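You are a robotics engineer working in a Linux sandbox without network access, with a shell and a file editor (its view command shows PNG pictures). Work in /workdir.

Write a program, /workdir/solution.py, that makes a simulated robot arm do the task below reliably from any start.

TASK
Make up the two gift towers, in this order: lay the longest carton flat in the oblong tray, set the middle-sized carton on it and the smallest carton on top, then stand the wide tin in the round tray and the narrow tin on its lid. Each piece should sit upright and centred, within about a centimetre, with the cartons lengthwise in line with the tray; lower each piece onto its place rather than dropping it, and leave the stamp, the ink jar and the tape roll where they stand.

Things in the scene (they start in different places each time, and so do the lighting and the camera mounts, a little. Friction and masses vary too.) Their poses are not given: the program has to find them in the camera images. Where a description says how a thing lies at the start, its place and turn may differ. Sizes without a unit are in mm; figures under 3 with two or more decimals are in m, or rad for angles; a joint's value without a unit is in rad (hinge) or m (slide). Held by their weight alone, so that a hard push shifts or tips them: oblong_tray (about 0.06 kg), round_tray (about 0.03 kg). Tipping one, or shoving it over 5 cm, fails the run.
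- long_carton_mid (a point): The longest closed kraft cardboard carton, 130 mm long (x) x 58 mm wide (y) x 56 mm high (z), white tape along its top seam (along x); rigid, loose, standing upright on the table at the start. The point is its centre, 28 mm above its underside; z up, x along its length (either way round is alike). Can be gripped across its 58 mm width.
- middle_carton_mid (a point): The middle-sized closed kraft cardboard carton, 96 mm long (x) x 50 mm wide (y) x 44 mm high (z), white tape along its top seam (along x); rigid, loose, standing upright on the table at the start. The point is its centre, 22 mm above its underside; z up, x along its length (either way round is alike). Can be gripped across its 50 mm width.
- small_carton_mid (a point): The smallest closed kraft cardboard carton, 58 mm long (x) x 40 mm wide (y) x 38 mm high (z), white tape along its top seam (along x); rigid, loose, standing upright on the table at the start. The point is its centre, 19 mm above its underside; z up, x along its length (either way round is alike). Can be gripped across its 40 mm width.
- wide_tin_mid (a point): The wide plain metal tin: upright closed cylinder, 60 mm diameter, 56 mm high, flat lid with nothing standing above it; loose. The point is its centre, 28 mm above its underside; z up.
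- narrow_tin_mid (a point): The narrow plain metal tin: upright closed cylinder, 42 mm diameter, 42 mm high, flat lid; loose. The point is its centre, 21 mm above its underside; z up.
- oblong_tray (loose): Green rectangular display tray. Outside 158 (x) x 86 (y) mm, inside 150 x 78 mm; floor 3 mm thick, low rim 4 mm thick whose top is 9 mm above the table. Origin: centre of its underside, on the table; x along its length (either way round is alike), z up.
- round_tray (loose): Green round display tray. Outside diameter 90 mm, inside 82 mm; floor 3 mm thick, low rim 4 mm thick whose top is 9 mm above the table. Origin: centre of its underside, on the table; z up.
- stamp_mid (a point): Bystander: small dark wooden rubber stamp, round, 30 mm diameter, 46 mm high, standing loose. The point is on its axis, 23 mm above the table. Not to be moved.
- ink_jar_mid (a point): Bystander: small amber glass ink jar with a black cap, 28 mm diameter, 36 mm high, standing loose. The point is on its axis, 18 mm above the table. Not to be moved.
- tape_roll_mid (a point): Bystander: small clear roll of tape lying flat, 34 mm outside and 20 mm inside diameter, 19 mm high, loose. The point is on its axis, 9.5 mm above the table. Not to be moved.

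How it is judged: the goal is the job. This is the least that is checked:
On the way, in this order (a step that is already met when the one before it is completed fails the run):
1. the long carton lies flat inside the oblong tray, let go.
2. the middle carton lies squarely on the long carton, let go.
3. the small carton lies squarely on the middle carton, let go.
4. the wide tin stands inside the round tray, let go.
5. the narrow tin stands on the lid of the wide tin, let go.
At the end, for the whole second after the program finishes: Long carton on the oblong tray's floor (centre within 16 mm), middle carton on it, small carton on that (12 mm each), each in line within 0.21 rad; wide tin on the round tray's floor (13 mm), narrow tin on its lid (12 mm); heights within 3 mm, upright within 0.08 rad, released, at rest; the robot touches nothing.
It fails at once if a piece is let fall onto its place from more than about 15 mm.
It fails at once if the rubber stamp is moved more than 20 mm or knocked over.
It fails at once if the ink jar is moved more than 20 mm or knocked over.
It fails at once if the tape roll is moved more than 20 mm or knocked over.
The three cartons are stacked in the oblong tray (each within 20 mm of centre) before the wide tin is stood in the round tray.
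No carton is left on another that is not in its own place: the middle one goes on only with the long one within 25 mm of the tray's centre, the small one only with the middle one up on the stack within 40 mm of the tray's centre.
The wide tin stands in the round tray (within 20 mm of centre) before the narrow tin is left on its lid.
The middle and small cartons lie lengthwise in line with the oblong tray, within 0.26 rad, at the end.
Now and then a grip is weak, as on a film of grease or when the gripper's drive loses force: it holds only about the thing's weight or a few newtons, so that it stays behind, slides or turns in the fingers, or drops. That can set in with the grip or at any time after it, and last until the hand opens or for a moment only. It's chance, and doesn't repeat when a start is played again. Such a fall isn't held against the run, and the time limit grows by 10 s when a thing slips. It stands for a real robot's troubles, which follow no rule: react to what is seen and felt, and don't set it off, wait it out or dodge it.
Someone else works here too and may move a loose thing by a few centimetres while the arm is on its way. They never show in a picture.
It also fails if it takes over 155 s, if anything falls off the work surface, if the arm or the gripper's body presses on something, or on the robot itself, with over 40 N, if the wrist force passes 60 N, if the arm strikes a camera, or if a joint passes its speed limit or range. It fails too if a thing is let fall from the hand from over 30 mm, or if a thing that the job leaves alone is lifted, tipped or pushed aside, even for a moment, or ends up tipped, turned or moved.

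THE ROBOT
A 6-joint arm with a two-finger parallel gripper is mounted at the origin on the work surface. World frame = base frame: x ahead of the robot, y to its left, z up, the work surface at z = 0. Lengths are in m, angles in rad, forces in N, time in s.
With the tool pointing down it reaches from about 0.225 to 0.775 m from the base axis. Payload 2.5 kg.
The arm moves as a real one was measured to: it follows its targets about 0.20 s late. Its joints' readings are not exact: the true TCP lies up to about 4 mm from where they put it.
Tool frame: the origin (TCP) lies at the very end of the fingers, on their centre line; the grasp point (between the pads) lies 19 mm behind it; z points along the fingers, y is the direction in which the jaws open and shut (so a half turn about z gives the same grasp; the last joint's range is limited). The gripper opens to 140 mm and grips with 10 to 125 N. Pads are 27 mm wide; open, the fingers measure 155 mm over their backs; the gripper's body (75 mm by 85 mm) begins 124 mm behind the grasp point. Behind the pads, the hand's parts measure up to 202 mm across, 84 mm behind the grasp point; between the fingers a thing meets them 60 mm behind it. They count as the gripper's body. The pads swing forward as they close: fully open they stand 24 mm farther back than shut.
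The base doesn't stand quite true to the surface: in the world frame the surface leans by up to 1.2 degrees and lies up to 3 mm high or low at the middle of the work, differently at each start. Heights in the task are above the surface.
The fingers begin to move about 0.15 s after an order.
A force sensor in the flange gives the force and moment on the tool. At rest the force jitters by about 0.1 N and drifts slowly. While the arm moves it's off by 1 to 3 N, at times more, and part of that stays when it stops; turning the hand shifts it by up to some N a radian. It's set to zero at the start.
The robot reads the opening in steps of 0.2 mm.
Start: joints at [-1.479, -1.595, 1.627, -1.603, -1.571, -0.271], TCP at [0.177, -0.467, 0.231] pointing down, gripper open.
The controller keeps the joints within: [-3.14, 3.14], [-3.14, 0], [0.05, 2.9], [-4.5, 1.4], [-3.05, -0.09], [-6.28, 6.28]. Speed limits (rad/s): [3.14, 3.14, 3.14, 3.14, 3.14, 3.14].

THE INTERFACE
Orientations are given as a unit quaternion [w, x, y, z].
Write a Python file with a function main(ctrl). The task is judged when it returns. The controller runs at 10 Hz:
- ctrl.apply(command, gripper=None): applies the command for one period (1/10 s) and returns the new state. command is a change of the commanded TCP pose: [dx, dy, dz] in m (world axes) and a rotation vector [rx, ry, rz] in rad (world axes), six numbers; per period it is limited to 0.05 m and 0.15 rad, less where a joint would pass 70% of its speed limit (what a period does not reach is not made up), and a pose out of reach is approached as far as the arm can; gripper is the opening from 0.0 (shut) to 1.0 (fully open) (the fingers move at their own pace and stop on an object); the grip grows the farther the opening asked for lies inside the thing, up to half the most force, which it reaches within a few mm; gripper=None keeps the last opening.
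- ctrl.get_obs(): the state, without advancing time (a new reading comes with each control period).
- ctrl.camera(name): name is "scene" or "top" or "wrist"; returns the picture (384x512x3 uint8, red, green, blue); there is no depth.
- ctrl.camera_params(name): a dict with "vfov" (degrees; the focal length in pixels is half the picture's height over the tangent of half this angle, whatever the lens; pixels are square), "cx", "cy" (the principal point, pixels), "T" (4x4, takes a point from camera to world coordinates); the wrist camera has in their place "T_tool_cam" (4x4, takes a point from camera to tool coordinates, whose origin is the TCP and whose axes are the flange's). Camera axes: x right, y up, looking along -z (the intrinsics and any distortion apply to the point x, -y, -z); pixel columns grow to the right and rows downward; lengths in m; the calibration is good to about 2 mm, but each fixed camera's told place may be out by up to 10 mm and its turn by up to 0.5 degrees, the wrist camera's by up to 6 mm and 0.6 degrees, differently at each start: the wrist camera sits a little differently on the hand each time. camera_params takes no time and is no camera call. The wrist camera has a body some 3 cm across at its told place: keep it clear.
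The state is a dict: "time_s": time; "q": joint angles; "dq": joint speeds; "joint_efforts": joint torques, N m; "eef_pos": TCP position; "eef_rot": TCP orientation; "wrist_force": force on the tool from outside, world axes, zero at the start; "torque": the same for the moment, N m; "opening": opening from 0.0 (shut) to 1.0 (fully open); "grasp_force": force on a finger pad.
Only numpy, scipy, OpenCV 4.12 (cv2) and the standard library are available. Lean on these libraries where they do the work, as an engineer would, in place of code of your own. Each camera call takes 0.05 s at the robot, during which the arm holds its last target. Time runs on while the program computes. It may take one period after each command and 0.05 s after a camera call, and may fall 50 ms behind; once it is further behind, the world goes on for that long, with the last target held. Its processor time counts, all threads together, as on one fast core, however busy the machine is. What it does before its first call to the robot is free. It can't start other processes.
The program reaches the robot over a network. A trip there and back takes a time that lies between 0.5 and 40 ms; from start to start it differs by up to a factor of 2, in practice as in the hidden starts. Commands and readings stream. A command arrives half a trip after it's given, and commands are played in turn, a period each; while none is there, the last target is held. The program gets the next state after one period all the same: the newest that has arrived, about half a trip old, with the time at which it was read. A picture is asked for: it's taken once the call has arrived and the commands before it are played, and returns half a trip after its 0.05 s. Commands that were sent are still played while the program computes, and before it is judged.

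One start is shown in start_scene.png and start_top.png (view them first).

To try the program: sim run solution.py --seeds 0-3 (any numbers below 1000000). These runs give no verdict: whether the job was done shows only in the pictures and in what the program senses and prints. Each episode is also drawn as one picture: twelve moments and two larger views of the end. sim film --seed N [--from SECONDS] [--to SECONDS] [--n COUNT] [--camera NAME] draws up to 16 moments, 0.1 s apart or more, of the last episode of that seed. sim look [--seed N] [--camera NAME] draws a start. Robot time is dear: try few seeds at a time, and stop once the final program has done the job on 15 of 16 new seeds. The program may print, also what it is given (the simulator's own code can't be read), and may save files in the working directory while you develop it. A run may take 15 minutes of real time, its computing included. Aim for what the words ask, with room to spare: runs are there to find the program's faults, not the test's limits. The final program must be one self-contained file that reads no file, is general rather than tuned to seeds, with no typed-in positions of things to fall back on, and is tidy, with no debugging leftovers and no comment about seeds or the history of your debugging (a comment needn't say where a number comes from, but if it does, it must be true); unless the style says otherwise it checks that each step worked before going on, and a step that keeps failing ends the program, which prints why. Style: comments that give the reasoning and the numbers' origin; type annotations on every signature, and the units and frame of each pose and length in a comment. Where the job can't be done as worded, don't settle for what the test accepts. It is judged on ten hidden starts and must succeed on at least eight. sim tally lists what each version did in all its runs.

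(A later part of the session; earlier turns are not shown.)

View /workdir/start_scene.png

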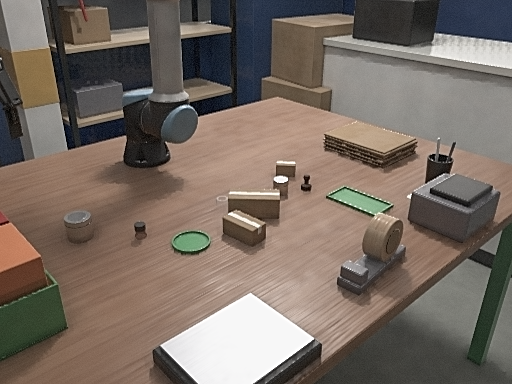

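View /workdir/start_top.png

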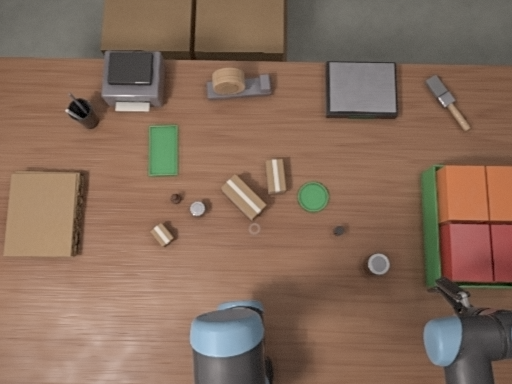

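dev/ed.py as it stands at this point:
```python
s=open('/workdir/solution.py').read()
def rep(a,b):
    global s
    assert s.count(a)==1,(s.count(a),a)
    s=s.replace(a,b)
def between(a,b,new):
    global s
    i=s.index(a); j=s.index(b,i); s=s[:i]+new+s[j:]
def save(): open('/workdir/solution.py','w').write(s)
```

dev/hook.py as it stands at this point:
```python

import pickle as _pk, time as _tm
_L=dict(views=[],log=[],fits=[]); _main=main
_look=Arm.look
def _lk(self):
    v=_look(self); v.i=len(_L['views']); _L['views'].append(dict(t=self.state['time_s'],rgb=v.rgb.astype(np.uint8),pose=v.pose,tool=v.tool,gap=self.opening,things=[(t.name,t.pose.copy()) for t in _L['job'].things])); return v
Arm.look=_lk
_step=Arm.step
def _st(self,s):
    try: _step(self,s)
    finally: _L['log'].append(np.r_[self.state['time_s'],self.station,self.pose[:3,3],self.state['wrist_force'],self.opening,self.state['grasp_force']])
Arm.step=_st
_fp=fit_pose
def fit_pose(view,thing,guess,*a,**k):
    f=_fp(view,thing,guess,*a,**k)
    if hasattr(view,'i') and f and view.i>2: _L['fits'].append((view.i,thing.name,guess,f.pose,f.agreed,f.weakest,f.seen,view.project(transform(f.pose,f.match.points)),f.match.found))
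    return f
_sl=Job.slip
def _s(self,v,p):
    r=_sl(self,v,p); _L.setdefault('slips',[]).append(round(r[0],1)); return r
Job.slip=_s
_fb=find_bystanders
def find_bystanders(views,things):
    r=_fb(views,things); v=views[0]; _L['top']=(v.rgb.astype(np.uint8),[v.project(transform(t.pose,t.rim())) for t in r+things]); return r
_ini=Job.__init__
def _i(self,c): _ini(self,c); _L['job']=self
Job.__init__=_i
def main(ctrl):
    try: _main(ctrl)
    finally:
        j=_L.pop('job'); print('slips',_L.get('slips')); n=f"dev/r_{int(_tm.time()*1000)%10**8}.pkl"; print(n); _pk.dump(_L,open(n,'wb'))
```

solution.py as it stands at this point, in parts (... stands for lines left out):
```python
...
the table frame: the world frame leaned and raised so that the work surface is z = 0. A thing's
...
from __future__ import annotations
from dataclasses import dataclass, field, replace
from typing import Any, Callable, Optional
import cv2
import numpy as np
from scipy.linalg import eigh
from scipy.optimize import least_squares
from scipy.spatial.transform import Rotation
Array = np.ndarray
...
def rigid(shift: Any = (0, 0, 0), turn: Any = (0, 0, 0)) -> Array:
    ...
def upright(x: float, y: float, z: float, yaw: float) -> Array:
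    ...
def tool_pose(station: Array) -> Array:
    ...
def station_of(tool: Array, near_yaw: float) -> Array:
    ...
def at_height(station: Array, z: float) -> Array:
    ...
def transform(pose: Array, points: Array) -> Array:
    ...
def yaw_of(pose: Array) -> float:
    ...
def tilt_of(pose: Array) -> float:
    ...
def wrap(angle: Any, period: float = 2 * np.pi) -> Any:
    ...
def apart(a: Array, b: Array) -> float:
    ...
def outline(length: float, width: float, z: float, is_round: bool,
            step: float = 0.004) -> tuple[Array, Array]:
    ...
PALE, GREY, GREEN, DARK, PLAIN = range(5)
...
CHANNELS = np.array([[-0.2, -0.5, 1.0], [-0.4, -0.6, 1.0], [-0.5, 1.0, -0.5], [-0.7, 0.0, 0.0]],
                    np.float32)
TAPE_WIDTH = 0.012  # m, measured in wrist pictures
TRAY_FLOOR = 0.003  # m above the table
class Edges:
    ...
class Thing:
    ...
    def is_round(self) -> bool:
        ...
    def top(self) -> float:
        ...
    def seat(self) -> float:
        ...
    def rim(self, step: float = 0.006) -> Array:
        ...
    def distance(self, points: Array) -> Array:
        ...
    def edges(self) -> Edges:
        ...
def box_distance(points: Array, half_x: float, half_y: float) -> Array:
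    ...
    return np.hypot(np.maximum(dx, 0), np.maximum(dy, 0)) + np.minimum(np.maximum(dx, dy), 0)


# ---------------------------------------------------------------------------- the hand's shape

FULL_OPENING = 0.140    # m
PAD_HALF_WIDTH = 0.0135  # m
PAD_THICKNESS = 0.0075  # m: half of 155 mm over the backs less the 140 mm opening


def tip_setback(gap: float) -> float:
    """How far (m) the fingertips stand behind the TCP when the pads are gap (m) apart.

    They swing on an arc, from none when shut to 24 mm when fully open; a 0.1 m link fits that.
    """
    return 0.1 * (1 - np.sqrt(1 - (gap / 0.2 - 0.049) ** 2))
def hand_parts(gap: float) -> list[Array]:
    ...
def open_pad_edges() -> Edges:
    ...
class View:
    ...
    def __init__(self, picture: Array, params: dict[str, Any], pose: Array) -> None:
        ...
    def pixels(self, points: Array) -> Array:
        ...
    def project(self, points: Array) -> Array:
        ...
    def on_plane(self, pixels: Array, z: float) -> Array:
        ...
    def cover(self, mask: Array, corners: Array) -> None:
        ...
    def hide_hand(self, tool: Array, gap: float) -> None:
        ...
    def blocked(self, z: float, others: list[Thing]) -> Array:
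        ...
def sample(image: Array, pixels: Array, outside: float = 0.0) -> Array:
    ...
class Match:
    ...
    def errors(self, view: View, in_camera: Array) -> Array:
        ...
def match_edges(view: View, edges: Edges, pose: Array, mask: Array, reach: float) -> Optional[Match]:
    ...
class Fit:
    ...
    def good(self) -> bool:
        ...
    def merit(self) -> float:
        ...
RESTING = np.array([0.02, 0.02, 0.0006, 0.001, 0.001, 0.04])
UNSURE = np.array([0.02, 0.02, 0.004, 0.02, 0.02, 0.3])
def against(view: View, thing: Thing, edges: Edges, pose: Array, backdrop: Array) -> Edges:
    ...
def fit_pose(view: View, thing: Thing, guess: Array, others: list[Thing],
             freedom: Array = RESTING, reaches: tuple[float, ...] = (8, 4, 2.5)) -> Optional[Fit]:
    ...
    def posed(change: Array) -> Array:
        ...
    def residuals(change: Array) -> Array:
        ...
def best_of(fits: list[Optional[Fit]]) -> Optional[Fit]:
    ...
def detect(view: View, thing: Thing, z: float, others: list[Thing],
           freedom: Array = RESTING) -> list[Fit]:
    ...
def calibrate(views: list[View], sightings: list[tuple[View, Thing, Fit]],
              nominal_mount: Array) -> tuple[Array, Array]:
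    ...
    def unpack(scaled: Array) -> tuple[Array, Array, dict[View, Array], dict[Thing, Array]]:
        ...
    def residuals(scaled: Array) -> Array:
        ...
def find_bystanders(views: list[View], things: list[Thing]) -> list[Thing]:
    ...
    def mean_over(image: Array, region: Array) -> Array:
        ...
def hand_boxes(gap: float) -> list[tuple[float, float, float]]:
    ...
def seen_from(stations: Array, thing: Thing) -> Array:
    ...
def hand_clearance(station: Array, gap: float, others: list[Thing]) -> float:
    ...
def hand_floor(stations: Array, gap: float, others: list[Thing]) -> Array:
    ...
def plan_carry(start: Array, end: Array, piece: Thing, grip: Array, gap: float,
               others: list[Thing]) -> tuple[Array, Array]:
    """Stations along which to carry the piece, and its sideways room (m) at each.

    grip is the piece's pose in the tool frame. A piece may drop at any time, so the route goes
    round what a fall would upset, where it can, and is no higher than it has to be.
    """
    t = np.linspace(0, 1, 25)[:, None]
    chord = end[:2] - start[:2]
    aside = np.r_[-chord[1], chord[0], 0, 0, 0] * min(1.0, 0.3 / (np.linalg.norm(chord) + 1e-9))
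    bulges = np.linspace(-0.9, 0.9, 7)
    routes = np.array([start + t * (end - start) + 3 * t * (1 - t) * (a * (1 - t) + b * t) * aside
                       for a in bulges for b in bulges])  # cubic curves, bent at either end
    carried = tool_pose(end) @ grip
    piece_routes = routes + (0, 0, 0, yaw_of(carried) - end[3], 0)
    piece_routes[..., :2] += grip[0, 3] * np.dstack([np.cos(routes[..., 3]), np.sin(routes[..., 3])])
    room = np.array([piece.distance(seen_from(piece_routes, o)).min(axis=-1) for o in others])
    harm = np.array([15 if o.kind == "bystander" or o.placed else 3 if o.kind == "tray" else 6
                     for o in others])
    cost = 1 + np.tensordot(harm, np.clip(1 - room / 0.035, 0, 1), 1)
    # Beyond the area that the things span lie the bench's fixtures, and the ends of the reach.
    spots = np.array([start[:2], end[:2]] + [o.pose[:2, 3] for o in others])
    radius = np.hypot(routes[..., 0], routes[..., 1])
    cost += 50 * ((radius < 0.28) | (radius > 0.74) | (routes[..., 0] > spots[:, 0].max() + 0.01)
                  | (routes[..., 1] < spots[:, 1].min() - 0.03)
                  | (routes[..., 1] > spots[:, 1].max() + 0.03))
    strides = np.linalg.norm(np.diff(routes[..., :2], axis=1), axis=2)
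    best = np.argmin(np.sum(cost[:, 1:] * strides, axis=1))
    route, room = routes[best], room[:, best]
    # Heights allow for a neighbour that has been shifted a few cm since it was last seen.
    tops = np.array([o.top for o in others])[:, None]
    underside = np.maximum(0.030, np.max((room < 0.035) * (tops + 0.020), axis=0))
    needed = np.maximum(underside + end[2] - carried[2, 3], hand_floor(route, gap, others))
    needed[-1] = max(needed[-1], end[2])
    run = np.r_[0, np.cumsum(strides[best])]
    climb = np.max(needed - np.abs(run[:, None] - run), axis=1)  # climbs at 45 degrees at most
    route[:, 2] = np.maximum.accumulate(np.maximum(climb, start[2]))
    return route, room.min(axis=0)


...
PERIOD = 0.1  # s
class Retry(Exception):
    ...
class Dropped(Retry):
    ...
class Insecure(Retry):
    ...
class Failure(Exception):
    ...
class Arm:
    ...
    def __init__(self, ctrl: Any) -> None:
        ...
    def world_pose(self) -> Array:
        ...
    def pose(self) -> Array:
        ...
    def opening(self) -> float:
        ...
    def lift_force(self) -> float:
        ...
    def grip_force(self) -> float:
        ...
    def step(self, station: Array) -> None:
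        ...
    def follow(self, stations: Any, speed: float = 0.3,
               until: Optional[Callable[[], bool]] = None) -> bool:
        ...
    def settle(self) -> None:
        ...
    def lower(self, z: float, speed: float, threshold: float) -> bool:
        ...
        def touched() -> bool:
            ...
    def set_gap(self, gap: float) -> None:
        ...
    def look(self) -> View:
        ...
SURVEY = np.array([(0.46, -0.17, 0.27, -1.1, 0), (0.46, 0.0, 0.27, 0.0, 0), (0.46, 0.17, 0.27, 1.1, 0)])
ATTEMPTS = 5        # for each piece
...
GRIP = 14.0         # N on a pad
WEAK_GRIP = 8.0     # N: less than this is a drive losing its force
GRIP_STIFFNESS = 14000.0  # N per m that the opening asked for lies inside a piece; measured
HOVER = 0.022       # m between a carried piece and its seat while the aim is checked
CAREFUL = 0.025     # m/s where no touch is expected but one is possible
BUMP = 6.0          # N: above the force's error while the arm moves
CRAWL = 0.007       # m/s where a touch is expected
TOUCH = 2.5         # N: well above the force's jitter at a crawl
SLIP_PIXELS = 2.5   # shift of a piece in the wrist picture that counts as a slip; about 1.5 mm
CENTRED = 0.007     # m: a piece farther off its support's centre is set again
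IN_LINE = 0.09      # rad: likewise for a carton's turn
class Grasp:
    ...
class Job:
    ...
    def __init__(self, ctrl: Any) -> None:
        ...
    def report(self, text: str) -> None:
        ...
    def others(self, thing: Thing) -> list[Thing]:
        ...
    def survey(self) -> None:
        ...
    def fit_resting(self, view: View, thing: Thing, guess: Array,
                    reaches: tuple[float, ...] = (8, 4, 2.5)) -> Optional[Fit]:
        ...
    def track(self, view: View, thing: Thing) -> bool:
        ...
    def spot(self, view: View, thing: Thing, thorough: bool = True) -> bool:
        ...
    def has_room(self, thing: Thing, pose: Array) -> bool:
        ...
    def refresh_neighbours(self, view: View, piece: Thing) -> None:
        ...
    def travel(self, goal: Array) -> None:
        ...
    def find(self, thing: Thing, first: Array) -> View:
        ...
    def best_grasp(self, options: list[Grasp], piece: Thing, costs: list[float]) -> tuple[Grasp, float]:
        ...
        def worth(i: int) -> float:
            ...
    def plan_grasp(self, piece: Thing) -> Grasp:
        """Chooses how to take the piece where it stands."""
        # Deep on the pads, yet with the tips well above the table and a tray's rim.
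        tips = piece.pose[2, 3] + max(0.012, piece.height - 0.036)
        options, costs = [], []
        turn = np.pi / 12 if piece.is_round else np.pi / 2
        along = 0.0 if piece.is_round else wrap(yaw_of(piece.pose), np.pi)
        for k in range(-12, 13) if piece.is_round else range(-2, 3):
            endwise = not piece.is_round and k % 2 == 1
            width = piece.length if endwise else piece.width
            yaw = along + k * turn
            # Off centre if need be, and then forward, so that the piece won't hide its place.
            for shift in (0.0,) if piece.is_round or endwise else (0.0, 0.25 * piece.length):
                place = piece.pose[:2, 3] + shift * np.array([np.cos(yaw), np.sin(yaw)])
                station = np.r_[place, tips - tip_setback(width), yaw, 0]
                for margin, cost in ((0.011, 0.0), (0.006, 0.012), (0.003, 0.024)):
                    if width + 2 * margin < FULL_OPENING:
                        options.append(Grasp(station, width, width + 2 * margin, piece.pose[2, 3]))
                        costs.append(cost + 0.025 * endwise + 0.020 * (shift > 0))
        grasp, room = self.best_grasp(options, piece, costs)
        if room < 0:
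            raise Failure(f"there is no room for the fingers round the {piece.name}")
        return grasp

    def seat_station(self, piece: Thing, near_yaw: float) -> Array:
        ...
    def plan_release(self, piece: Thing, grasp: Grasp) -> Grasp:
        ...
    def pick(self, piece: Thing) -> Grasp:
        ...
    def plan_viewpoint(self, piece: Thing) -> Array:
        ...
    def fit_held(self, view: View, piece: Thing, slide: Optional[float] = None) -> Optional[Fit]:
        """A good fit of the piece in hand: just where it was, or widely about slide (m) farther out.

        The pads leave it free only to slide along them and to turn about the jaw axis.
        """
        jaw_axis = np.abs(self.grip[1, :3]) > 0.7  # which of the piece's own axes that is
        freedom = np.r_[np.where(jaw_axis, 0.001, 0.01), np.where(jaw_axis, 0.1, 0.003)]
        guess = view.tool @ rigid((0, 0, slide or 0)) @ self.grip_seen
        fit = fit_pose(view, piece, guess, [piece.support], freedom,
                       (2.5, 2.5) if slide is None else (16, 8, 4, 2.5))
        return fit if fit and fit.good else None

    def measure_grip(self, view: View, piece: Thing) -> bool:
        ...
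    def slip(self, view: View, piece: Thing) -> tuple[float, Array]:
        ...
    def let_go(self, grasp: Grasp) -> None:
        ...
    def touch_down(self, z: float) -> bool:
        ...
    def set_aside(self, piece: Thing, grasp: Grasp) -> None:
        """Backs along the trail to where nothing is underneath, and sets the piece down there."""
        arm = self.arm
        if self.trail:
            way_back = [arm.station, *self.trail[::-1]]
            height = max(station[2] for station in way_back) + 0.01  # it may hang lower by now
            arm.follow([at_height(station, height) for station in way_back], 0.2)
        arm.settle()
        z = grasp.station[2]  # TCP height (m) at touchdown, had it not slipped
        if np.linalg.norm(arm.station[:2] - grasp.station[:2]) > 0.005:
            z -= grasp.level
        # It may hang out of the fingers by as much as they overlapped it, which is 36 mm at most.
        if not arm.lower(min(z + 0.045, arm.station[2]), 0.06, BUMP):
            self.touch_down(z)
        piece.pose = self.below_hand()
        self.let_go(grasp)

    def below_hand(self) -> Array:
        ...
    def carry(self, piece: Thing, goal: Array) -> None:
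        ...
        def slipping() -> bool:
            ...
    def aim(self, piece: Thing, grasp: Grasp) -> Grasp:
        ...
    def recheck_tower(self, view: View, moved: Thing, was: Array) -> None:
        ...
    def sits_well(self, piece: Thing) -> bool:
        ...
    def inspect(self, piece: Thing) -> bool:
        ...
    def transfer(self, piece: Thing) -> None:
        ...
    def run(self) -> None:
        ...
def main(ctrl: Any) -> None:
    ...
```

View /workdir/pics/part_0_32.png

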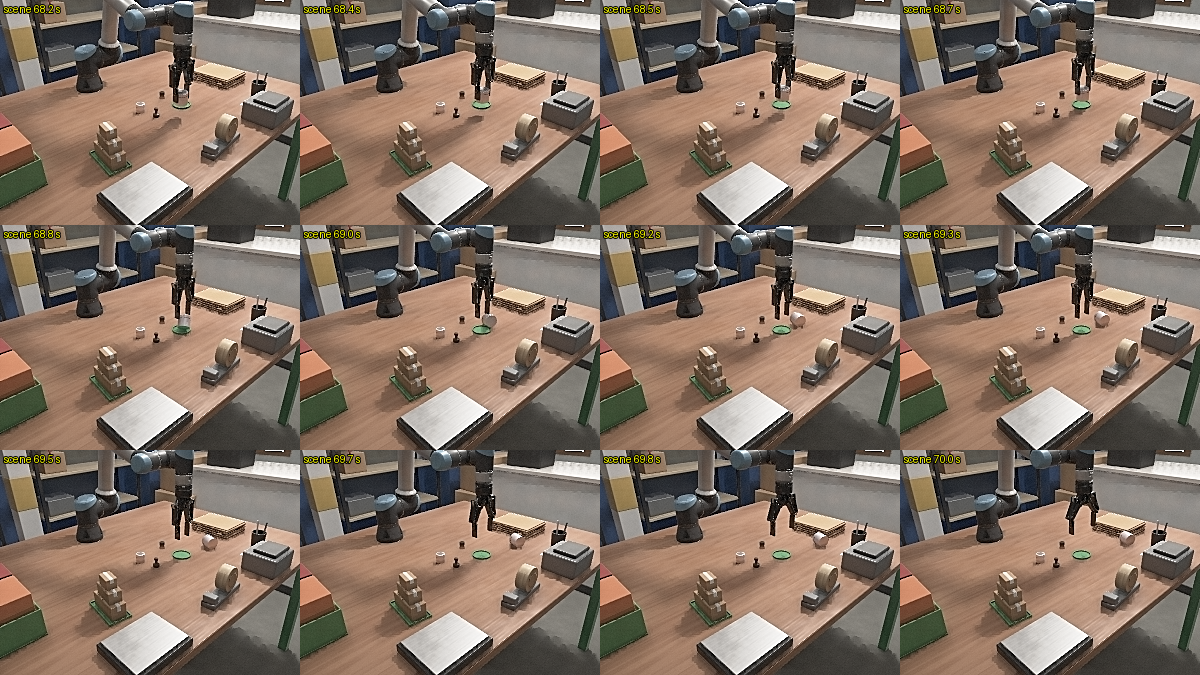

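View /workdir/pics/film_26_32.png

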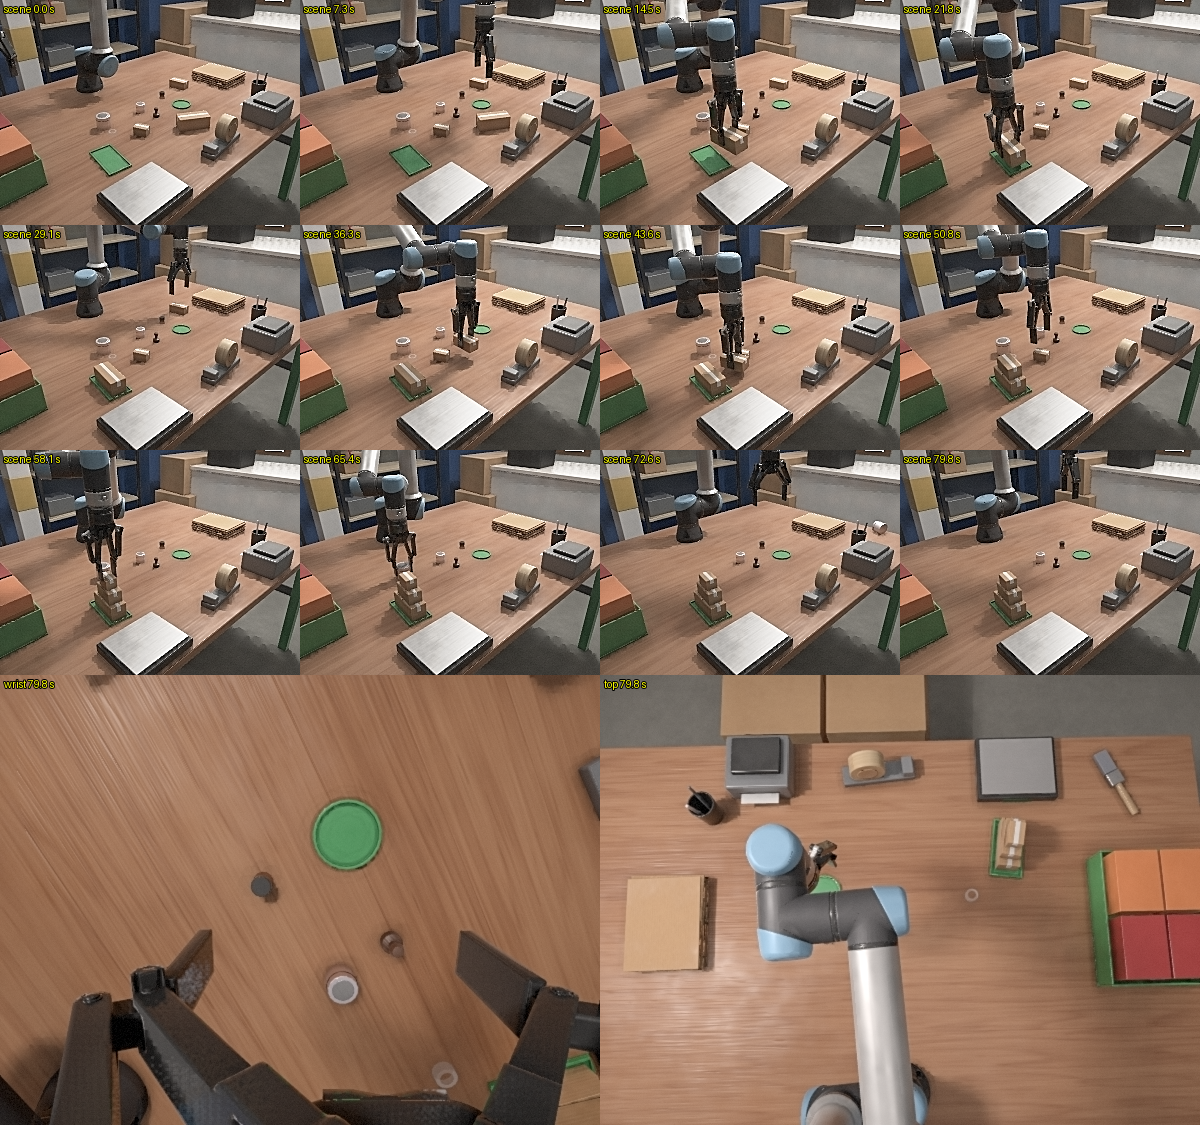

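```bash
cd /workdir; cat > dev/e8.py <<'E'
from ed import *
between("    # Heights allow for a neighbour","    return route, room.min",'''    # Heights allow for a loose neighbour that has been shifted a few cm since it was last seen.
    # Over bare table the piece rides one pad overlap up: sliding out, it is then all but down.
    tops = np.array([o.top for o in others])[:, None]
    berth = np.array([0.022 if o.kind == "bystander" else 0.035 for o in others])[:, None]
    underside = np.maximum(OVERLAP, np.max((room < berth) * (tops + 0.020), axis=0))
    needed = np.maximum(underside + end[2] - carried[2, 3], hand_floor(route, gap, others))
    needed[[0, -1]] = np.maximum(needed[[0, -1]], (start[2], end[2]))
    run = np.r_[0, np.cumsum(strides[best])]
    route[:, 2] = np.max(needed - np.abs(run[:, None] - run), axis=1)  # slopes of 45 degrees at most
''')
rep("PAD_THICKNESS = 0.0075  # m: half of 155 mm over the backs less the 140 mm opening\n","PAD_THICKNESS = 0.0075  # m: half of 155 mm over the backs less the 140 mm opening\nOVERLAP = 0.036  # m by which the pads reach down a piece at most: the grasp point is then mid-way\n")
rep("piece.height - 0.036)","piece.height - OVERLAP)")
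rep('''        # It may hang out of the fingers by as much as they overlapped it, which is 36 mm at most.
        if not arm.lower(min(z + 0.045, arm.station[2]), 0.06, BUMP):''','''        # It may hang out of the fingers by as much as they overlapped it.
        if not arm.lower(min(z + OVERLAP + 0.01, arm.station[2]), 0.06, BUMP):''')
rep('''        return fit if fit and fit.good else None
''','''        # Gripped by its ends, a carton shows no edges across the jaws, and needs none.
        return fit if fit and (fit.good or (jaw_axis[0] and fit.agreed > 0.85)) else None
''')
save()
E
cd dev; python3 e8.py; cd ..
run(){ (cat solution.py dev/hook.py dev/fault.py; echo "F=$2") | sed "s/j=_L.pop('job');/j=_L.pop('job'); _L.pop('piece',0);/" > dev/f$1.py; sim run dev/f$1.py --seeds $1; }
run 30 "dict(belief={'middle carton':(-.03,.015),'small carton':(.02,-.02),'wide tin':(-.025,.02),'narrow tin':(.03,.01)},force={'small carton':'end'})"
run 33 "dict(drop={'small carton':.12,'wide tin':.09,'narrow tin':.15},force={'middle carton':'end'})"; sed -n '/^class Job/,$p' solution.py
```

```text
seed 30: ran (136.44 s, 6.31 s of it while the program computed)
  peaks (forces smoothed over 0.04 s; joint_speed as a share of its limit): {'wrist_N': 21.05, 'joint_speed': 0.49}
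  printed:
     20.2 s  the long carton is in place, 1.3 mm off centre
       INJECT belief middle carton
     28.4 s  the long carton is 33 mm from where it was
     33.7 s  the middle carton is in place, 0.7 mm off centre
       INJECT belief small carton
     41.8 s  the middle carton is 36 mm from where it was
     48.6 s  trouble with the small carton: the middle carton has left its place
     51.2 s  the middle carton is 10 mm from where it was
     67.0 s  trouble with the middle carton: the long carton could not be made out under it
     72.3 s  the long carton is 28 mm from where it was
     77.6 s  the middle carton is in place, 0.7 mm off centre
     92.8 s  the small carton is in place, 1.3 mm off centre
       INJECT belief wide tin
    104.8 s  the round tray is 32 mm from where it was
    109.4 s  the wide tin is in place, 1.1 mm off centre
       INJECT belief narrow tin
    117.7 s  the narrow tin has shifted in the fingers; allowing for that
    119.0 s  the narrow tin has shifted in the fingers; allowing for that
    119.0 s  the wide tin is 32 mm from where it was
    122.8 s  the narrow tin is 22 mm from where it was
    122.8 s  trouble with the narrow tin: it does not sit squarely
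    132.5 s  the narrow tin is in place, 0.9 mm off centre
    135.1 s  both towers are built
    slips [0.4, 0.3, 0.4, 0.3, 0.4, 0.2, 0.4, 0.2, 0.6, 0.5, 0.1, 0.9, 0.5, 1.3, 0.1, 0.1, 0.3, 0.3, 0.4, 0.4, 0.2, 0.1, 0.1, 0.3, 0.6, 0.2, 0.4, 0.3, 0.2, 0.3, 0.4, 0.6, 0.7, 0.7, 0.7, 0.8, 0.0, 0.1, 0.3, 6.2, 4.1, 1.9, 0.1, 0.2]
    dev/r_21806373.pkl
seed 30 drawn, picture: /workdir/pics/film_27_30.png
1 run
seed 33: ran (54.39 s, 3.06 s of it while the program computed)
  peaks (forces smoothed over 0.04 s; joint_speed as a share of its limit): {'wrist_N': 16.85, 'joint_speed': 0.39}; upsets: ['long_carton was moved 18 mm at 7.3 s']
  printed:
      8.2 s  the long carton is 19 mm from where it was
     20.4 s  the long carton is in place, 0.8 mm off centre
     29.0 s  the middle carton has shifted in the fingers; allowing for that
     36.1 s  the middle carton is in place, 5.9 mm off centre
       INJECT drop small carton
     43.8 s  trouble with the small carton: it fell from the fingers
     53.0 s  giving up: the small carton is not to be seen upright anywhere
    slips [0.1, 0.1, 0.2, 0.3, 0.2, 0.4, 0.9, 1.1, 3.1, 0.2, 0.3, 0.2, 0.5]
    dev/r_21855130.pkl
seed 33 drawn, picture: /workdir/pics/film_28_33.png
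1 run
class Job:
    """What is known of the scene, and the steps that build the towers."""

    def __init__(self, ctrl: Any) -> None:
        self.ctrl = ctrl
        self.arm = Arm(ctrl)
        oblong = Thing("oblong tray", "tray", 0.158, 0.086, 0.009)
        dish = Thing("round tray", "tray", 0.090, 0.090, 0.009)
        long = Thing("long carton", "carton", 0.130, 0.058, 0.056, oblong)
        middle = Thing("middle carton", "carton", 0.096, 0.050, 0.044, long)
        small = Thing("small carton", "carton", 0.058, 0.040, 0.038, middle)
        wide = Thing("wide tin", "tin", 0.060, 0.060, 0.056, dish)
        narrow = Thing("narrow tin", "tin", 0.042, 0.042, 0.042, wide)
        self.pieces = [long, middle, small, wide, narrow]
        self.things = self.pieces + [oblong, dish]
        self.grip = np.eye(4)       # the piece in hand, tool frame
        self.grip_seen = np.eye(4)  # the same from its outline alone: comparing two cancels their bias
        self.trail: list[Array] = []  # stations carried through since there was last bare table below

    def report(self, text: str) -> None:
        print(f"{self.arm.state['time_s']:5.1f} s  {text}")

    def others(self, thing: Thing) -> list[Thing]:
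        return [other for other in self.things if other is not thing]

    # ---- finding things

    def survey(self) -> None:
        """Finds everything and calibrates the wrist camera and the table frame."""
        top = self.ctrl.camera_params("top")
        views = [View(self.ctrl.camera("top"), top, np.array(top["T"]))]
        for station in SURVEY:
            self.arm.follow([station], 0.4)
            self.arm.settle()
            views.append(self.arm.look())
        sightings = []
        for thing in self.things:
            found = [(view, thing, fit) for view in views for fit in detect(view, thing, 0, [], UNSURE)]
            if not found:
                raise Failure(f"the {thing.name} is in none of the pictures")
            # Uncalibrated, the cameras disagree by 2 to 3 cm at the most.
            groups = [[s for s in found if apart(s[2].pose, fit.pose) < 0.03] for _, _, fit in found]
            group = max(groups, key=lambda g: sum(fit.merit for _, _, fit in g))
            latest = group[-1][2].pose
            thing.pose = upright(*latest[:2, 3], 0, yaw_of(latest))
            sightings += group
        self.arm.table, self.arm.mount = calibrate(views, sightings, self.arm.mount)
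        self.things += find_bystanders(views, self.things)

    def fit_resting(self, view: View, thing: Thing, guess: Array,
                    reaches: tuple[float, ...] = (8, 4, 2.5)) -> Optional[Fit]:
        """A good fit near the guess, with the thing level on the table or on its support."""
        support = thing.support
        on_support = (support is not None and apart(guess, support.pose) < support.length / 2
                      and guess[2, 3] > support.seat / 2 - 0.01)
        level = support.seat if on_support else 0.0
        fit = fit_pose(view, thing, upright(*guess[:2, 3], level, yaw_of(guess)), self.things,
                       RESTING, reaches)
        if not (fit and fit.good):
            return None
        # Its apparent size tells its height less well than the known level does.
        middle = view.project(transform(fit.pose, np.array([[0, 0, thing.height]])))
        fit.pose = upright(*view.on_plane(middle, level + thing.height)[0, :2], level, yaw_of(fit.pose))
        return fit

    def track(self, view: View, thing: Thing) -> bool:
        """Updates the thing's pose if the picture shows it about where it was."""
        # A close search first, since a wide one may settle on a neighbouring edge.
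        fit = (self.fit_resting(view, thing, thing.pose, (3, 2.5))
               or self.fit_resting(view, thing, thing.pose))
        if fit is None and thing.support and not thing.placed:  # it may be leaning on a rim
            fit = fit_pose(view, thing, thing.pose, self.things, UNSURE)
        if not (fit and fit.good and fit.pose[2, 3] > -0.008):
            return False
        thing.pose = fit.pose
        return True

    def spot(self, view: View, thing: Thing, thorough: bool = True) -> bool:
        """Updates the thing's pose if the picture shows it anywhere, on the table or its support."""
        if self.track(view, thing):
            return True
        levels = [0.0] + ([thing.support.seat] if thing.support and thing.support.placed else [])
        fits = [self.fit_resting(view, thing, fit.pose) or fit
                for z in levels for fit in detect(view, thing, z, [], UNSURE)]
        if thorough and not fits:  # partly hidden: try the outline up to 6 cm from where it was
            offsets = np.linspace(-0.06, 0.06, 7)
            tried = [self.fit_resting(view, thing, rigid((x, y, 0)) @ thing.pose, (14, 7, 4, 2.5))
                     for x in offsets for y in offsets if np.hypot(x, y) < 0.065]
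            fits = [fit for fit in tried if fit and fit.agreed > 0.8 and fit.weakest > 0.55]
        fits = [fit for fit in fits if self.has_room(thing, fit.pose)]
        if not fits:
            return False
        best = max(fits, key=lambda fit: fit.merit).pose
        if apart(best, thing.pose) > 0.006:
            self.report(f"the {thing.name} is {1000 * apart(best, thing.pose):.0f} mm from where it was")
        thing.pose = best
        return True

    def has_room(self, thing: Thing, pose: Array) -> bool:
        """Whether the thing could be at the pose: part of another thing can look just like it."""
        for other in self.others(thing):
            overlap = min(other.top, pose[2, 3] + thing.height) - max(other.pose[2, 3], pose[2, 3])
            centre = transform(np.linalg.inv(other.pose), pose[:3, 3])
            if other.kind != "bystander" and overlap > 0.012 and other.distance(centre) < 0.008:
                return False
        return bool(pose[2, 3] > -0.012)

    def refresh_neighbours(self, view: View, piece: Thing) -> None:
        """Updates the loose pieces and empty trays round the piece, which may have been moved."""
        for other in self.others(piece):
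            built_on = any(p.placed and p.support is other for p in self.pieces)
            if (other.kind != "bystander" and not other.placed and not built_on
                    and apart(other.pose, piece.pose) < 0.2):
                self.spot(view, other, thorough=False)

    def travel(self, goal: Array) -> None:
        """Takes the empty hand, opening it, over everything on the way and to rest at the goal."""
        arm = self.arm
        floor = hand_floor(np.linspace(arm.station, goal, 20), FULL_OPENING, self.things)
        z = max(floor.max() + 0.01, 0.10)
        if arm.station[2] < z:
            arm.follow([at_height(arm.station, z)], 0.25)
        arm.gap = FULL_OPENING
        arm.follow([at_height(goal, max(z, goal[2])), at_height(goal, max(floor[-1], goal[2]))], 0.35)
        arm.settle()

    def find(self, thing: Thing, first: Array) -> View:
        """Looks for the thing from the first station, then from higher up, then all over."""
        high = np.r_[first[:2] * np.clip(np.hypot(*first[:2]), 0.3, 0.66) / np.hypot(*first[:2]),
                     max(0.25, thing.top + 0.12), first[3], 0]
        for station in [first, high, *SURVEY]:
            self.travel(station)
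            view = self.arm.look()
            if self.spot(view, thing):
                return view
        raise Failure(f"the {thing.name} is not to be seen upright anywhere")

    # ---- choosing how to hold the tool

    def best_grasp(self, options: list[Grasp], piece: Thing, costs: list[float]) -> tuple[Grasp, float]:
        """The roomiest of the options, less its cost (m), and the hand's clearance (m) in it."""
        others = self.others(piece)
        room = [hand_clearance(option.station, option.gap, others) for option in options]

        def worth(i: int) -> float:
            x, y, _, yaw, _ = options[i].station
            # Facing outward keeps the last joint mid-range and the wide side of the hand
            # away from the fixtures round the bench's edge.
            awkward = 0.0012 * (yaw - np.arctan2(y, x)) ** 2 + 0.001 * abs(yaw - self.arm.station[3])
            return min(room[i], 0.004) * 4 + min(room[i], 0.018) - costs[i] - awkward

        best = max(range(len(options)), key=worth)
        return options[best], room[best]

    def plan_grasp(self, piece: Thing) -> Grasp:
        """Chooses how to take the piece where it stands."""
        # Deep on the pads, yet with the tips well above the table and a tray's rim.
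        tips = piece.pose[2, 3] + max(0.012, piece.height - OVERLAP)
        options, costs = [], []
        turn = np.pi / 12 if piece.is_round else np.pi / 2
        along = 0.0 if piece.is_round else wrap(yaw_of(piece.pose), np.pi)
        for k in range(-12, 13) if piece.is_round else range(-2, 3):
            endwise = not piece.is_round and k % 2 == 1
            width = piece.length if endwise else piece.width
            yaw = along + k * turn
            # Off centre if need be, and then forward, so that the piece won't hide its place.
            for shift in (0.0,) if piece.is_round or endwise else (0.0, 0.25 * piece.length):
                place = piece.pose[:2, 3] + shift * np.array([np.cos(yaw), np.sin(yaw)])
                station = np.r_[place, tips - tip_setback(width), yaw, 0]
                for margin, cost in ((0.011, 0.0), (0.006, 0.012), (0.003, 0.024)):
                    if width + 2 * margin < FULL_OPENING:
                        options.append(Grasp(station, width, width + 2 * margin, piece.pose[2, 3]))
                        costs.append(cost + 0.025 * endwise + 0.020 * (shift > 0))
        grasp, room = self.best_grasp(options, piece, costs)
        if room < 0:
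            raise Failure(f"there is no room for the fingers round the {piece.name}")
        return grasp

    def seat_station(self, piece: Thing, near_yaw: float) -> Array:
        """The station, near that yaw (rad), at which the piece in hand sits on its support."""
        support = piece.support
        held = tool_pose(np.r_[0, 0, 0, near_yaw, 0]) @ self.grip
        yaw = yaw_of(held)
        if not piece.is_round:
            yaw += wrap(yaw_of(support.pose) - yaw, np.pi)
        seated = upright(*support.pose[:2, 3], support.seat, yaw)
        return station_of(seated @ np.linalg.inv(self.grip), near_yaw)

    def plan_release(self, piece: Thing, grasp: Grasp) -> Grasp:
        """Chooses how to hold the tool when the piece is set on its support."""
        yaws = np.linspace(-np.pi, np.pi, 25 if piece.is_round else 5)
        options = [Grasp(self.seat_station(piece, yaw), grasp.width, grasp.width + 0.014, piece.support.seat)
                   for yaw in yaws]
        return self.best_grasp(options, piece, [0.0] * len(options))[0]

    # ---- handling a piece

    def pick(self, piece: Thing) -> Grasp:
        """Closes the pads on the piece, having checked from just above that it has not moved."""
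        arm = self.arm
        for _ in range(4):
            view = self.find(piece, at_height(self.plan_viewpoint(piece), piece.top + 0.06))
            self.refresh_neighbours(view, piece)
            grasp = self.plan_grasp(piece)
            if np.linalg.norm((grasp.station - arm.station) * (1, 1, 0, 0.05, 0)) > 0.01:
                self.travel(at_height(grasp.station, piece.top + 0.06))
            above = at_height(grasp.station, piece.top + 0.010)
            arm.gap = grasp.gap
            if hand_clearance(above, FULL_OPENING, self.others(piece)) < 0.02:
                arm.set_gap(grasp.gap)  # something tall is close by: narrow the hand first
            arm.follow([above], 0.15)
            arm.settle()
            planned = piece.pose
            if not self.track(arm.look(), piece) or apart(piece.pose, planned) > 0.004:
                continue
            grasp.station[:2] += (piece.pose - planned)[:2, 3]
            if not piece.is_round:
                grasp.station[3] += wrap(yaw_of(piece.pose) - yaw_of(planned), np.pi)
            arm.follow([at_height(grasp.station, arm.station[2])], 0.05)
            if (arm.lower(piece.top - 0.008, CAREFUL, BUMP)  # until the tips are past its top
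                    or arm.lower(grasp.station[2], 0.05, BUMP)):
                raise Retry("a finger came down on something")
            arm.set_gap(grasp.width - GRIP / GRIP_STIFFNESS)
            if abs(arm.grip_force - GRIP) > 4:
                arm.set_gap(arm.gap + (arm.grip_force - GRIP) / GRIP_STIFFNESS)
            if abs(arm.opening - grasp.width) > 0.004 or arm.grip_force < WEAK_GRIP:
                self.let_go(grasp)
                raise Retry("the pads did not get a sound grip")
            if not self.measure_grip(arm.look(), piece):
                self.let_go(grasp)
                raise Retry("it is not where it should be between the pads")
            arm.holding = True
            return grasp
        raise Retry("it would not stay put while the hand came down")

    def plan_viewpoint(self, piece: Thing) -> Array:
        """The station over the piece at which it would be gripped, or failing that any over it."""
        try:
            return self.plan_grasp(piece).station
        except Failure:
            return np.r_[piece.pose[:3, 3], self.arm.station[3], 0]

    def fit_held(self, view: View, piece: Thing, slide: Optional[float] = None) -> Optional[Fit]:
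        """A good fit of the piece in hand: just where it was, or widely about slide (m) farther out.

        The pads leave it free only to slide along them and to turn about the jaw axis.
        """
        jaw_axis = np.abs(self.grip[1, :3]) > 0.7  # which of the piece's own axes that is
        freedom = np.r_[np.where(jaw_axis, 0.001, 0.01), np.where(jaw_axis, 0.1, 0.003)]
        guess = view.tool @ rigid((0, 0, slide or 0)) @ self.grip_seen
        fit = fit_pose(view, piece, guess, [piece.support], freedom,
                       (2.5, 2.5) if slide is None else (16, 8, 4, 2.5))
        # Gripped by its ends, a carton shows no edges across the jaws, and needs none.
        return fit if fit and (fit.good or (jaw_axis[0] and fit.agreed > 0.85)) else None

    def measure_grip(self, view: View, piece: Thing) -> bool:
        """Notes how the piece, still standing, sits between the closed pads, if it is there."""
        self.track(view, piece)  # the pads have centred it
        if piece.is_round:
            piece.pose = upright(*piece.pose[:3, 3], self.arm.station[3])
        self.grip = self.grip_seen = np.linalg.inv(view.tool) @ piece.pose
        fit = self.fit_held(view, piece)
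        if fit is None or fit.agreed < 0.85:
            fit = best_of([fit, self.fit_held(view, piece, 0.0)])
        if fit:
            self.grip_seen = np.linalg.inv(view.tool) @ fit.pose
        return fit is not None

    def slip(self, view: View, piece: Thing) -> tuple[float, Array]:
        """How far (pixels) the piece has shifted in the hand, and its pose as seen (tool frame).

        The shift is infinite if the piece is not to be seen between the pads.
        """
        fit = self.fit_held(view, piece)
        # Sliding or turning shows most at the far edge, the lowest in the picture.
        far = fit.agrees[(fit.match.normals[:, 1] > 0.7) & (fit.match.kinds != PLAIN)] if fit else []
        if fit is None or fit.agreed < 0.8 or (len(far) > 1 and np.mean(far) < 0.5):
            fit = best_of([fit] + [self.fit_held(view, piece, slide) for slide in (0.0, 0.010, 0.022)])
        if fit is None:
            return np.inf, self.grip_seen
        before, after = (view.project(transform(pose, fit.match.points))
                         for pose in (view.tool @ self.grip_seen, fit.pose))
        shifts = np.abs(np.sum((after - before) * fit.match.normals, axis=1))
        shifts[fit.match.normals[:, 1] < -0.7] = 0  # the near edge is easily mixed up with its wall's foot
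        return float(shifts.max()), np.linalg.inv(view.tool) @ fit.pose

    def let_go(self, grasp: Grasp) -> None:
        """Opens the fingers just enough and draws them straight up past the piece's top."""
        self.arm.set_gap(grasp.gap)
        self.arm.follow([at_height(self.arm.station, self.arm.station[2] + 0.055)], 0.15)

    def touch_down(self, z: float) -> bool:
        """Lowers the piece until it is felt to rest, which should be at TCP height z (m)."""
        # Heights are good to a few mm, so the last stretch is felt out at a crawl.
        return self.arm.lower(z + 0.005, CAREFUL, BUMP) or self.arm.lower(z - 0.008, CRAWL, TOUCH)

    def set_aside(self, piece: Thing, grasp: Grasp) -> None:
        """Backs along the trail to where nothing is underneath, and sets the piece down there."""
        arm = self.arm
        if self.trail:
            way_back = [arm.station, *self.trail[::-1]]
            height = max(station[2] for station in way_back) + 0.01  # it may hang lower by now
            arm.follow([at_height(station, height) for station in way_back], 0.2)
        arm.settle()
        z = grasp.station[2]  # TCP height (m) at touchdown, had it not slipped
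        if np.linalg.norm(arm.station[:2] - grasp.station[:2]) > 0.005:
            z -= grasp.level
        # It may hang out of the fingers by as much as they overlapped it.
        if not arm.lower(min(z + OVERLAP + 0.01, arm.station[2]), 0.06, BUMP):
            self.touch_down(z)
        piece.pose = self.below_hand()
        self.let_go(grasp)

    def below_hand(self) -> Array:
        """Where to look first for a piece that has left the hand: on the table right below it."""
        held = self.arm.pose @ self.grip
        return upright(*held[:2, 3], 0, yaw_of(held))

    def carry(self, piece: Thing, goal: Array) -> None:
        """Carries the piece to rest at the goal, feeling and watching the grip on the way."""
        arm = self.arm
        route, room = plan_carry(arm.station, goal, piece, self.grip, arm.opening, self.others(piece))
        forces: list[float] = []
        doubts = 0

        def slipping() -> bool:
            nonlocal doubts
            nearest = np.argmin(np.linalg.norm(route[:, :2] - arm.station[:2], axis=1))
            self.trail = [] if room[nearest] > 0.025 else self.trail
            self.trail.append(arm.station)
            forces.append(arm.state["grasp_force"])
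            if np.linalg.norm(arm.station[:2] - goal[:2]) < 0.03:
                return False  # its own place is now the nearest one to set it down on
            if len(forces) % 7 == 0:
                shift, _ = self.slip(arm.look(), piece)
                doubts = doubts + 1 if shift > 2 * SLIP_PIXELS else 0
                if doubts > (shift == np.inf):  # not seeing it once may be the background's fault
                    return True
            return len(forces) > 2 and max(forces[-3:]) < WEAK_GRIP

        if arm.follow([*route, goal], 0.2, slipping):
            raise Insecure("it began to slip on the way")
        arm.settle()

    def aim(self, piece: Thing, grasp: Grasp) -> Grasp:
        """Brings the piece over the centre of its support, seen past it in the wrist picture."""
        arm, support = self.arm, piece.support
        release = self.plan_release(piece, grasp)
        goal = at_height(release.station, release.station[2] + HOVER)
        seen_now = False
        for _ in range(5):
            self.carry(piece, goal)
            view = arm.look()
            shift, seen = self.slip(view, piece)
            if shift == np.inf or tilt_of(seen) > 0.5:
                raise Insecure("it has slipped too far to be set in its place")
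            if shift > SLIP_PIXELS:
                self.report(f"the {piece.name} has shifted in the fingers; allowing for that")
                self.grip, self.grip_seen = seen @ np.linalg.inv(self.grip_seen) @ self.grip, seen
            piece.pose, expected = view.tool @ self.grip, support.pose
            just_seen, seen_now = seen_now, self.spot(view, support)
            if not (seen_now or just_seen):
                # The camera looks down ahead of the hand, so drawing back gives a fuller view.
                back = 0.05 * np.array([np.cos(release.station[3]), np.sin(release.station[3])])
                goal = release.station + np.r_[-back, 0.06, 0, 0]
                continue
            if apart(support.pose, expected) > 0.006:
                self.recheck_tower(view, support, expected)
                if support.placed and not self.sits_well(support):
                    support.placed = False
                    raise Insecure(f"the {support.name} has left its place")
                release = self.plan_release(piece, grasp)
            release.station = self.seat_station(piece, release.station[3])
            goal = at_height(release.station, release.station[2] + HOVER)
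            if np.linalg.norm((goal - arm.station) * (1, 1, 0.3, 0.06, 0.03)) < 0.008:
                arm.follow([goal], 0.06)
                return release
        raise Insecure(f"the {support.name} could not be made out under it")

    def recheck_tower(self, view: View, moved: Thing, was: Array) -> None:
        """After a thing was found away from its pose was: did those under it go along or stay?"""
        below = moved.support
        if below is None:
            return
        stayed = below.pose
        went = rigid(np.r_[(moved.pose - was)[:2, 3], 0]) @ stayed
        best = self.fit_resting(view, below, stayed, (3, 2.5))
        if best is None and apart(went, stayed) > 0.004:
            best = self.fit_resting(view, below, went)
        below.pose = best.pose if best else stayed
        self.recheck_tower(view, below, stayed)

    def sits_well(self, piece: Thing) -> bool:
        """Whether the piece, as last seen, is level, centred and in line on its support."""
        support = piece.support
        askew = 0 if piece.is_round else wrap(yaw_of(piece.pose) - yaw_of(support.pose), np.pi)
        return bool(apart(piece.pose, support.pose) < CENTRED and abs(askew) < IN_LINE
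                    and abs(piece.pose[2, 3] - support.seat) < 0.012 and tilt_of(piece.pose) < 0.08)

    def inspect(self, piece: Thing) -> bool:
        """Looks down on the piece and its support, and notes whether it is in place."""
        was = piece.pose
        yaw = self.arm.station[3]
        if not piece.is_round:  # seen lengthwise, the cartons' ends show one beyond the other
            yaw += wrap(yaw_of(was) - yaw, np.pi)
        view = self.find(piece, np.r_[was[:2, 3], piece.top + 0.04, yaw, 0])
        self.recheck_tower(view, piece, was)
        piece.placed = self.sits_well(piece)
        return piece.placed

    def transfer(self, piece: Thing) -> None:
        """One try at taking the piece to its place. Raises Retry if it does not end up there."""
        arm = self.arm
        grasp = self.pick(piece)
        try:
            try:
                self.trail = []
                arm.follow([at_height(arm.station, arm.station[2] + 0.028)], 0.12)
                arm.step(arm.station)
                if (self.slip(arm.look(), piece)[0] > SLIP_PIXELS
                        or arm.state["grasp_force"] < WEAK_GRIP):
                    raise Insecure("it slipped as it was lifted")
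                self.trail = [arm.station]
                release = self.aim(piece, grasp)
            except Insecure:
                self.set_aside(piece, grasp)
                raise
            if not self.touch_down(release.station[2]):
                self.report(f"no touch was felt under the {piece.name}")
        except Dropped:
            piece.pose = self.below_hand()
            raise
        held = arm.pose @ self.grip
        piece.pose = upright(*held[:2, 3], piece.support.seat, yaw_of(held))
        self.let_go(release)
        if not self.inspect(piece):
            raise Retry("it does not sit squarely")

    def run(self) -> None:
        """Builds both towers, always working on the first piece that is not in its place."""
        self.survey()
        failures = dict.fromkeys(self.pieces, 0)
        top_carton = self.pieces[2]  # looked at again last, as its tower has long been out of sight
        while not (all(p.placed for p in self.pieces) and self.inspect(top_carton)):
            piece = next(p for p in self.pieces if not p.placed)
            try:
                self.transfer(piece)
                self.report(f"the {piece.name} is in place, "
                            f"{1000 * apart(piece.pose, piece.support.pose):.1f} mm off centre")
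            except Retry as trouble:
                self.report(f"trouble with the {piece.name}: {trouble}")
                failures[piece] += 1
                if failures[piece] == ATTEMPTS:
                    raise Failure(f"the {piece.name} failed {ATTEMPTS} times") from trouble


def main(ctrl: Any) -> None:
    """Does the job, or prints why it could not."""
    job = Job(ctrl)
    try:
        job.run()
        job.report("both towers are built")
    except Failure as failure:
        job.report(f"giving up: {failure}")
```

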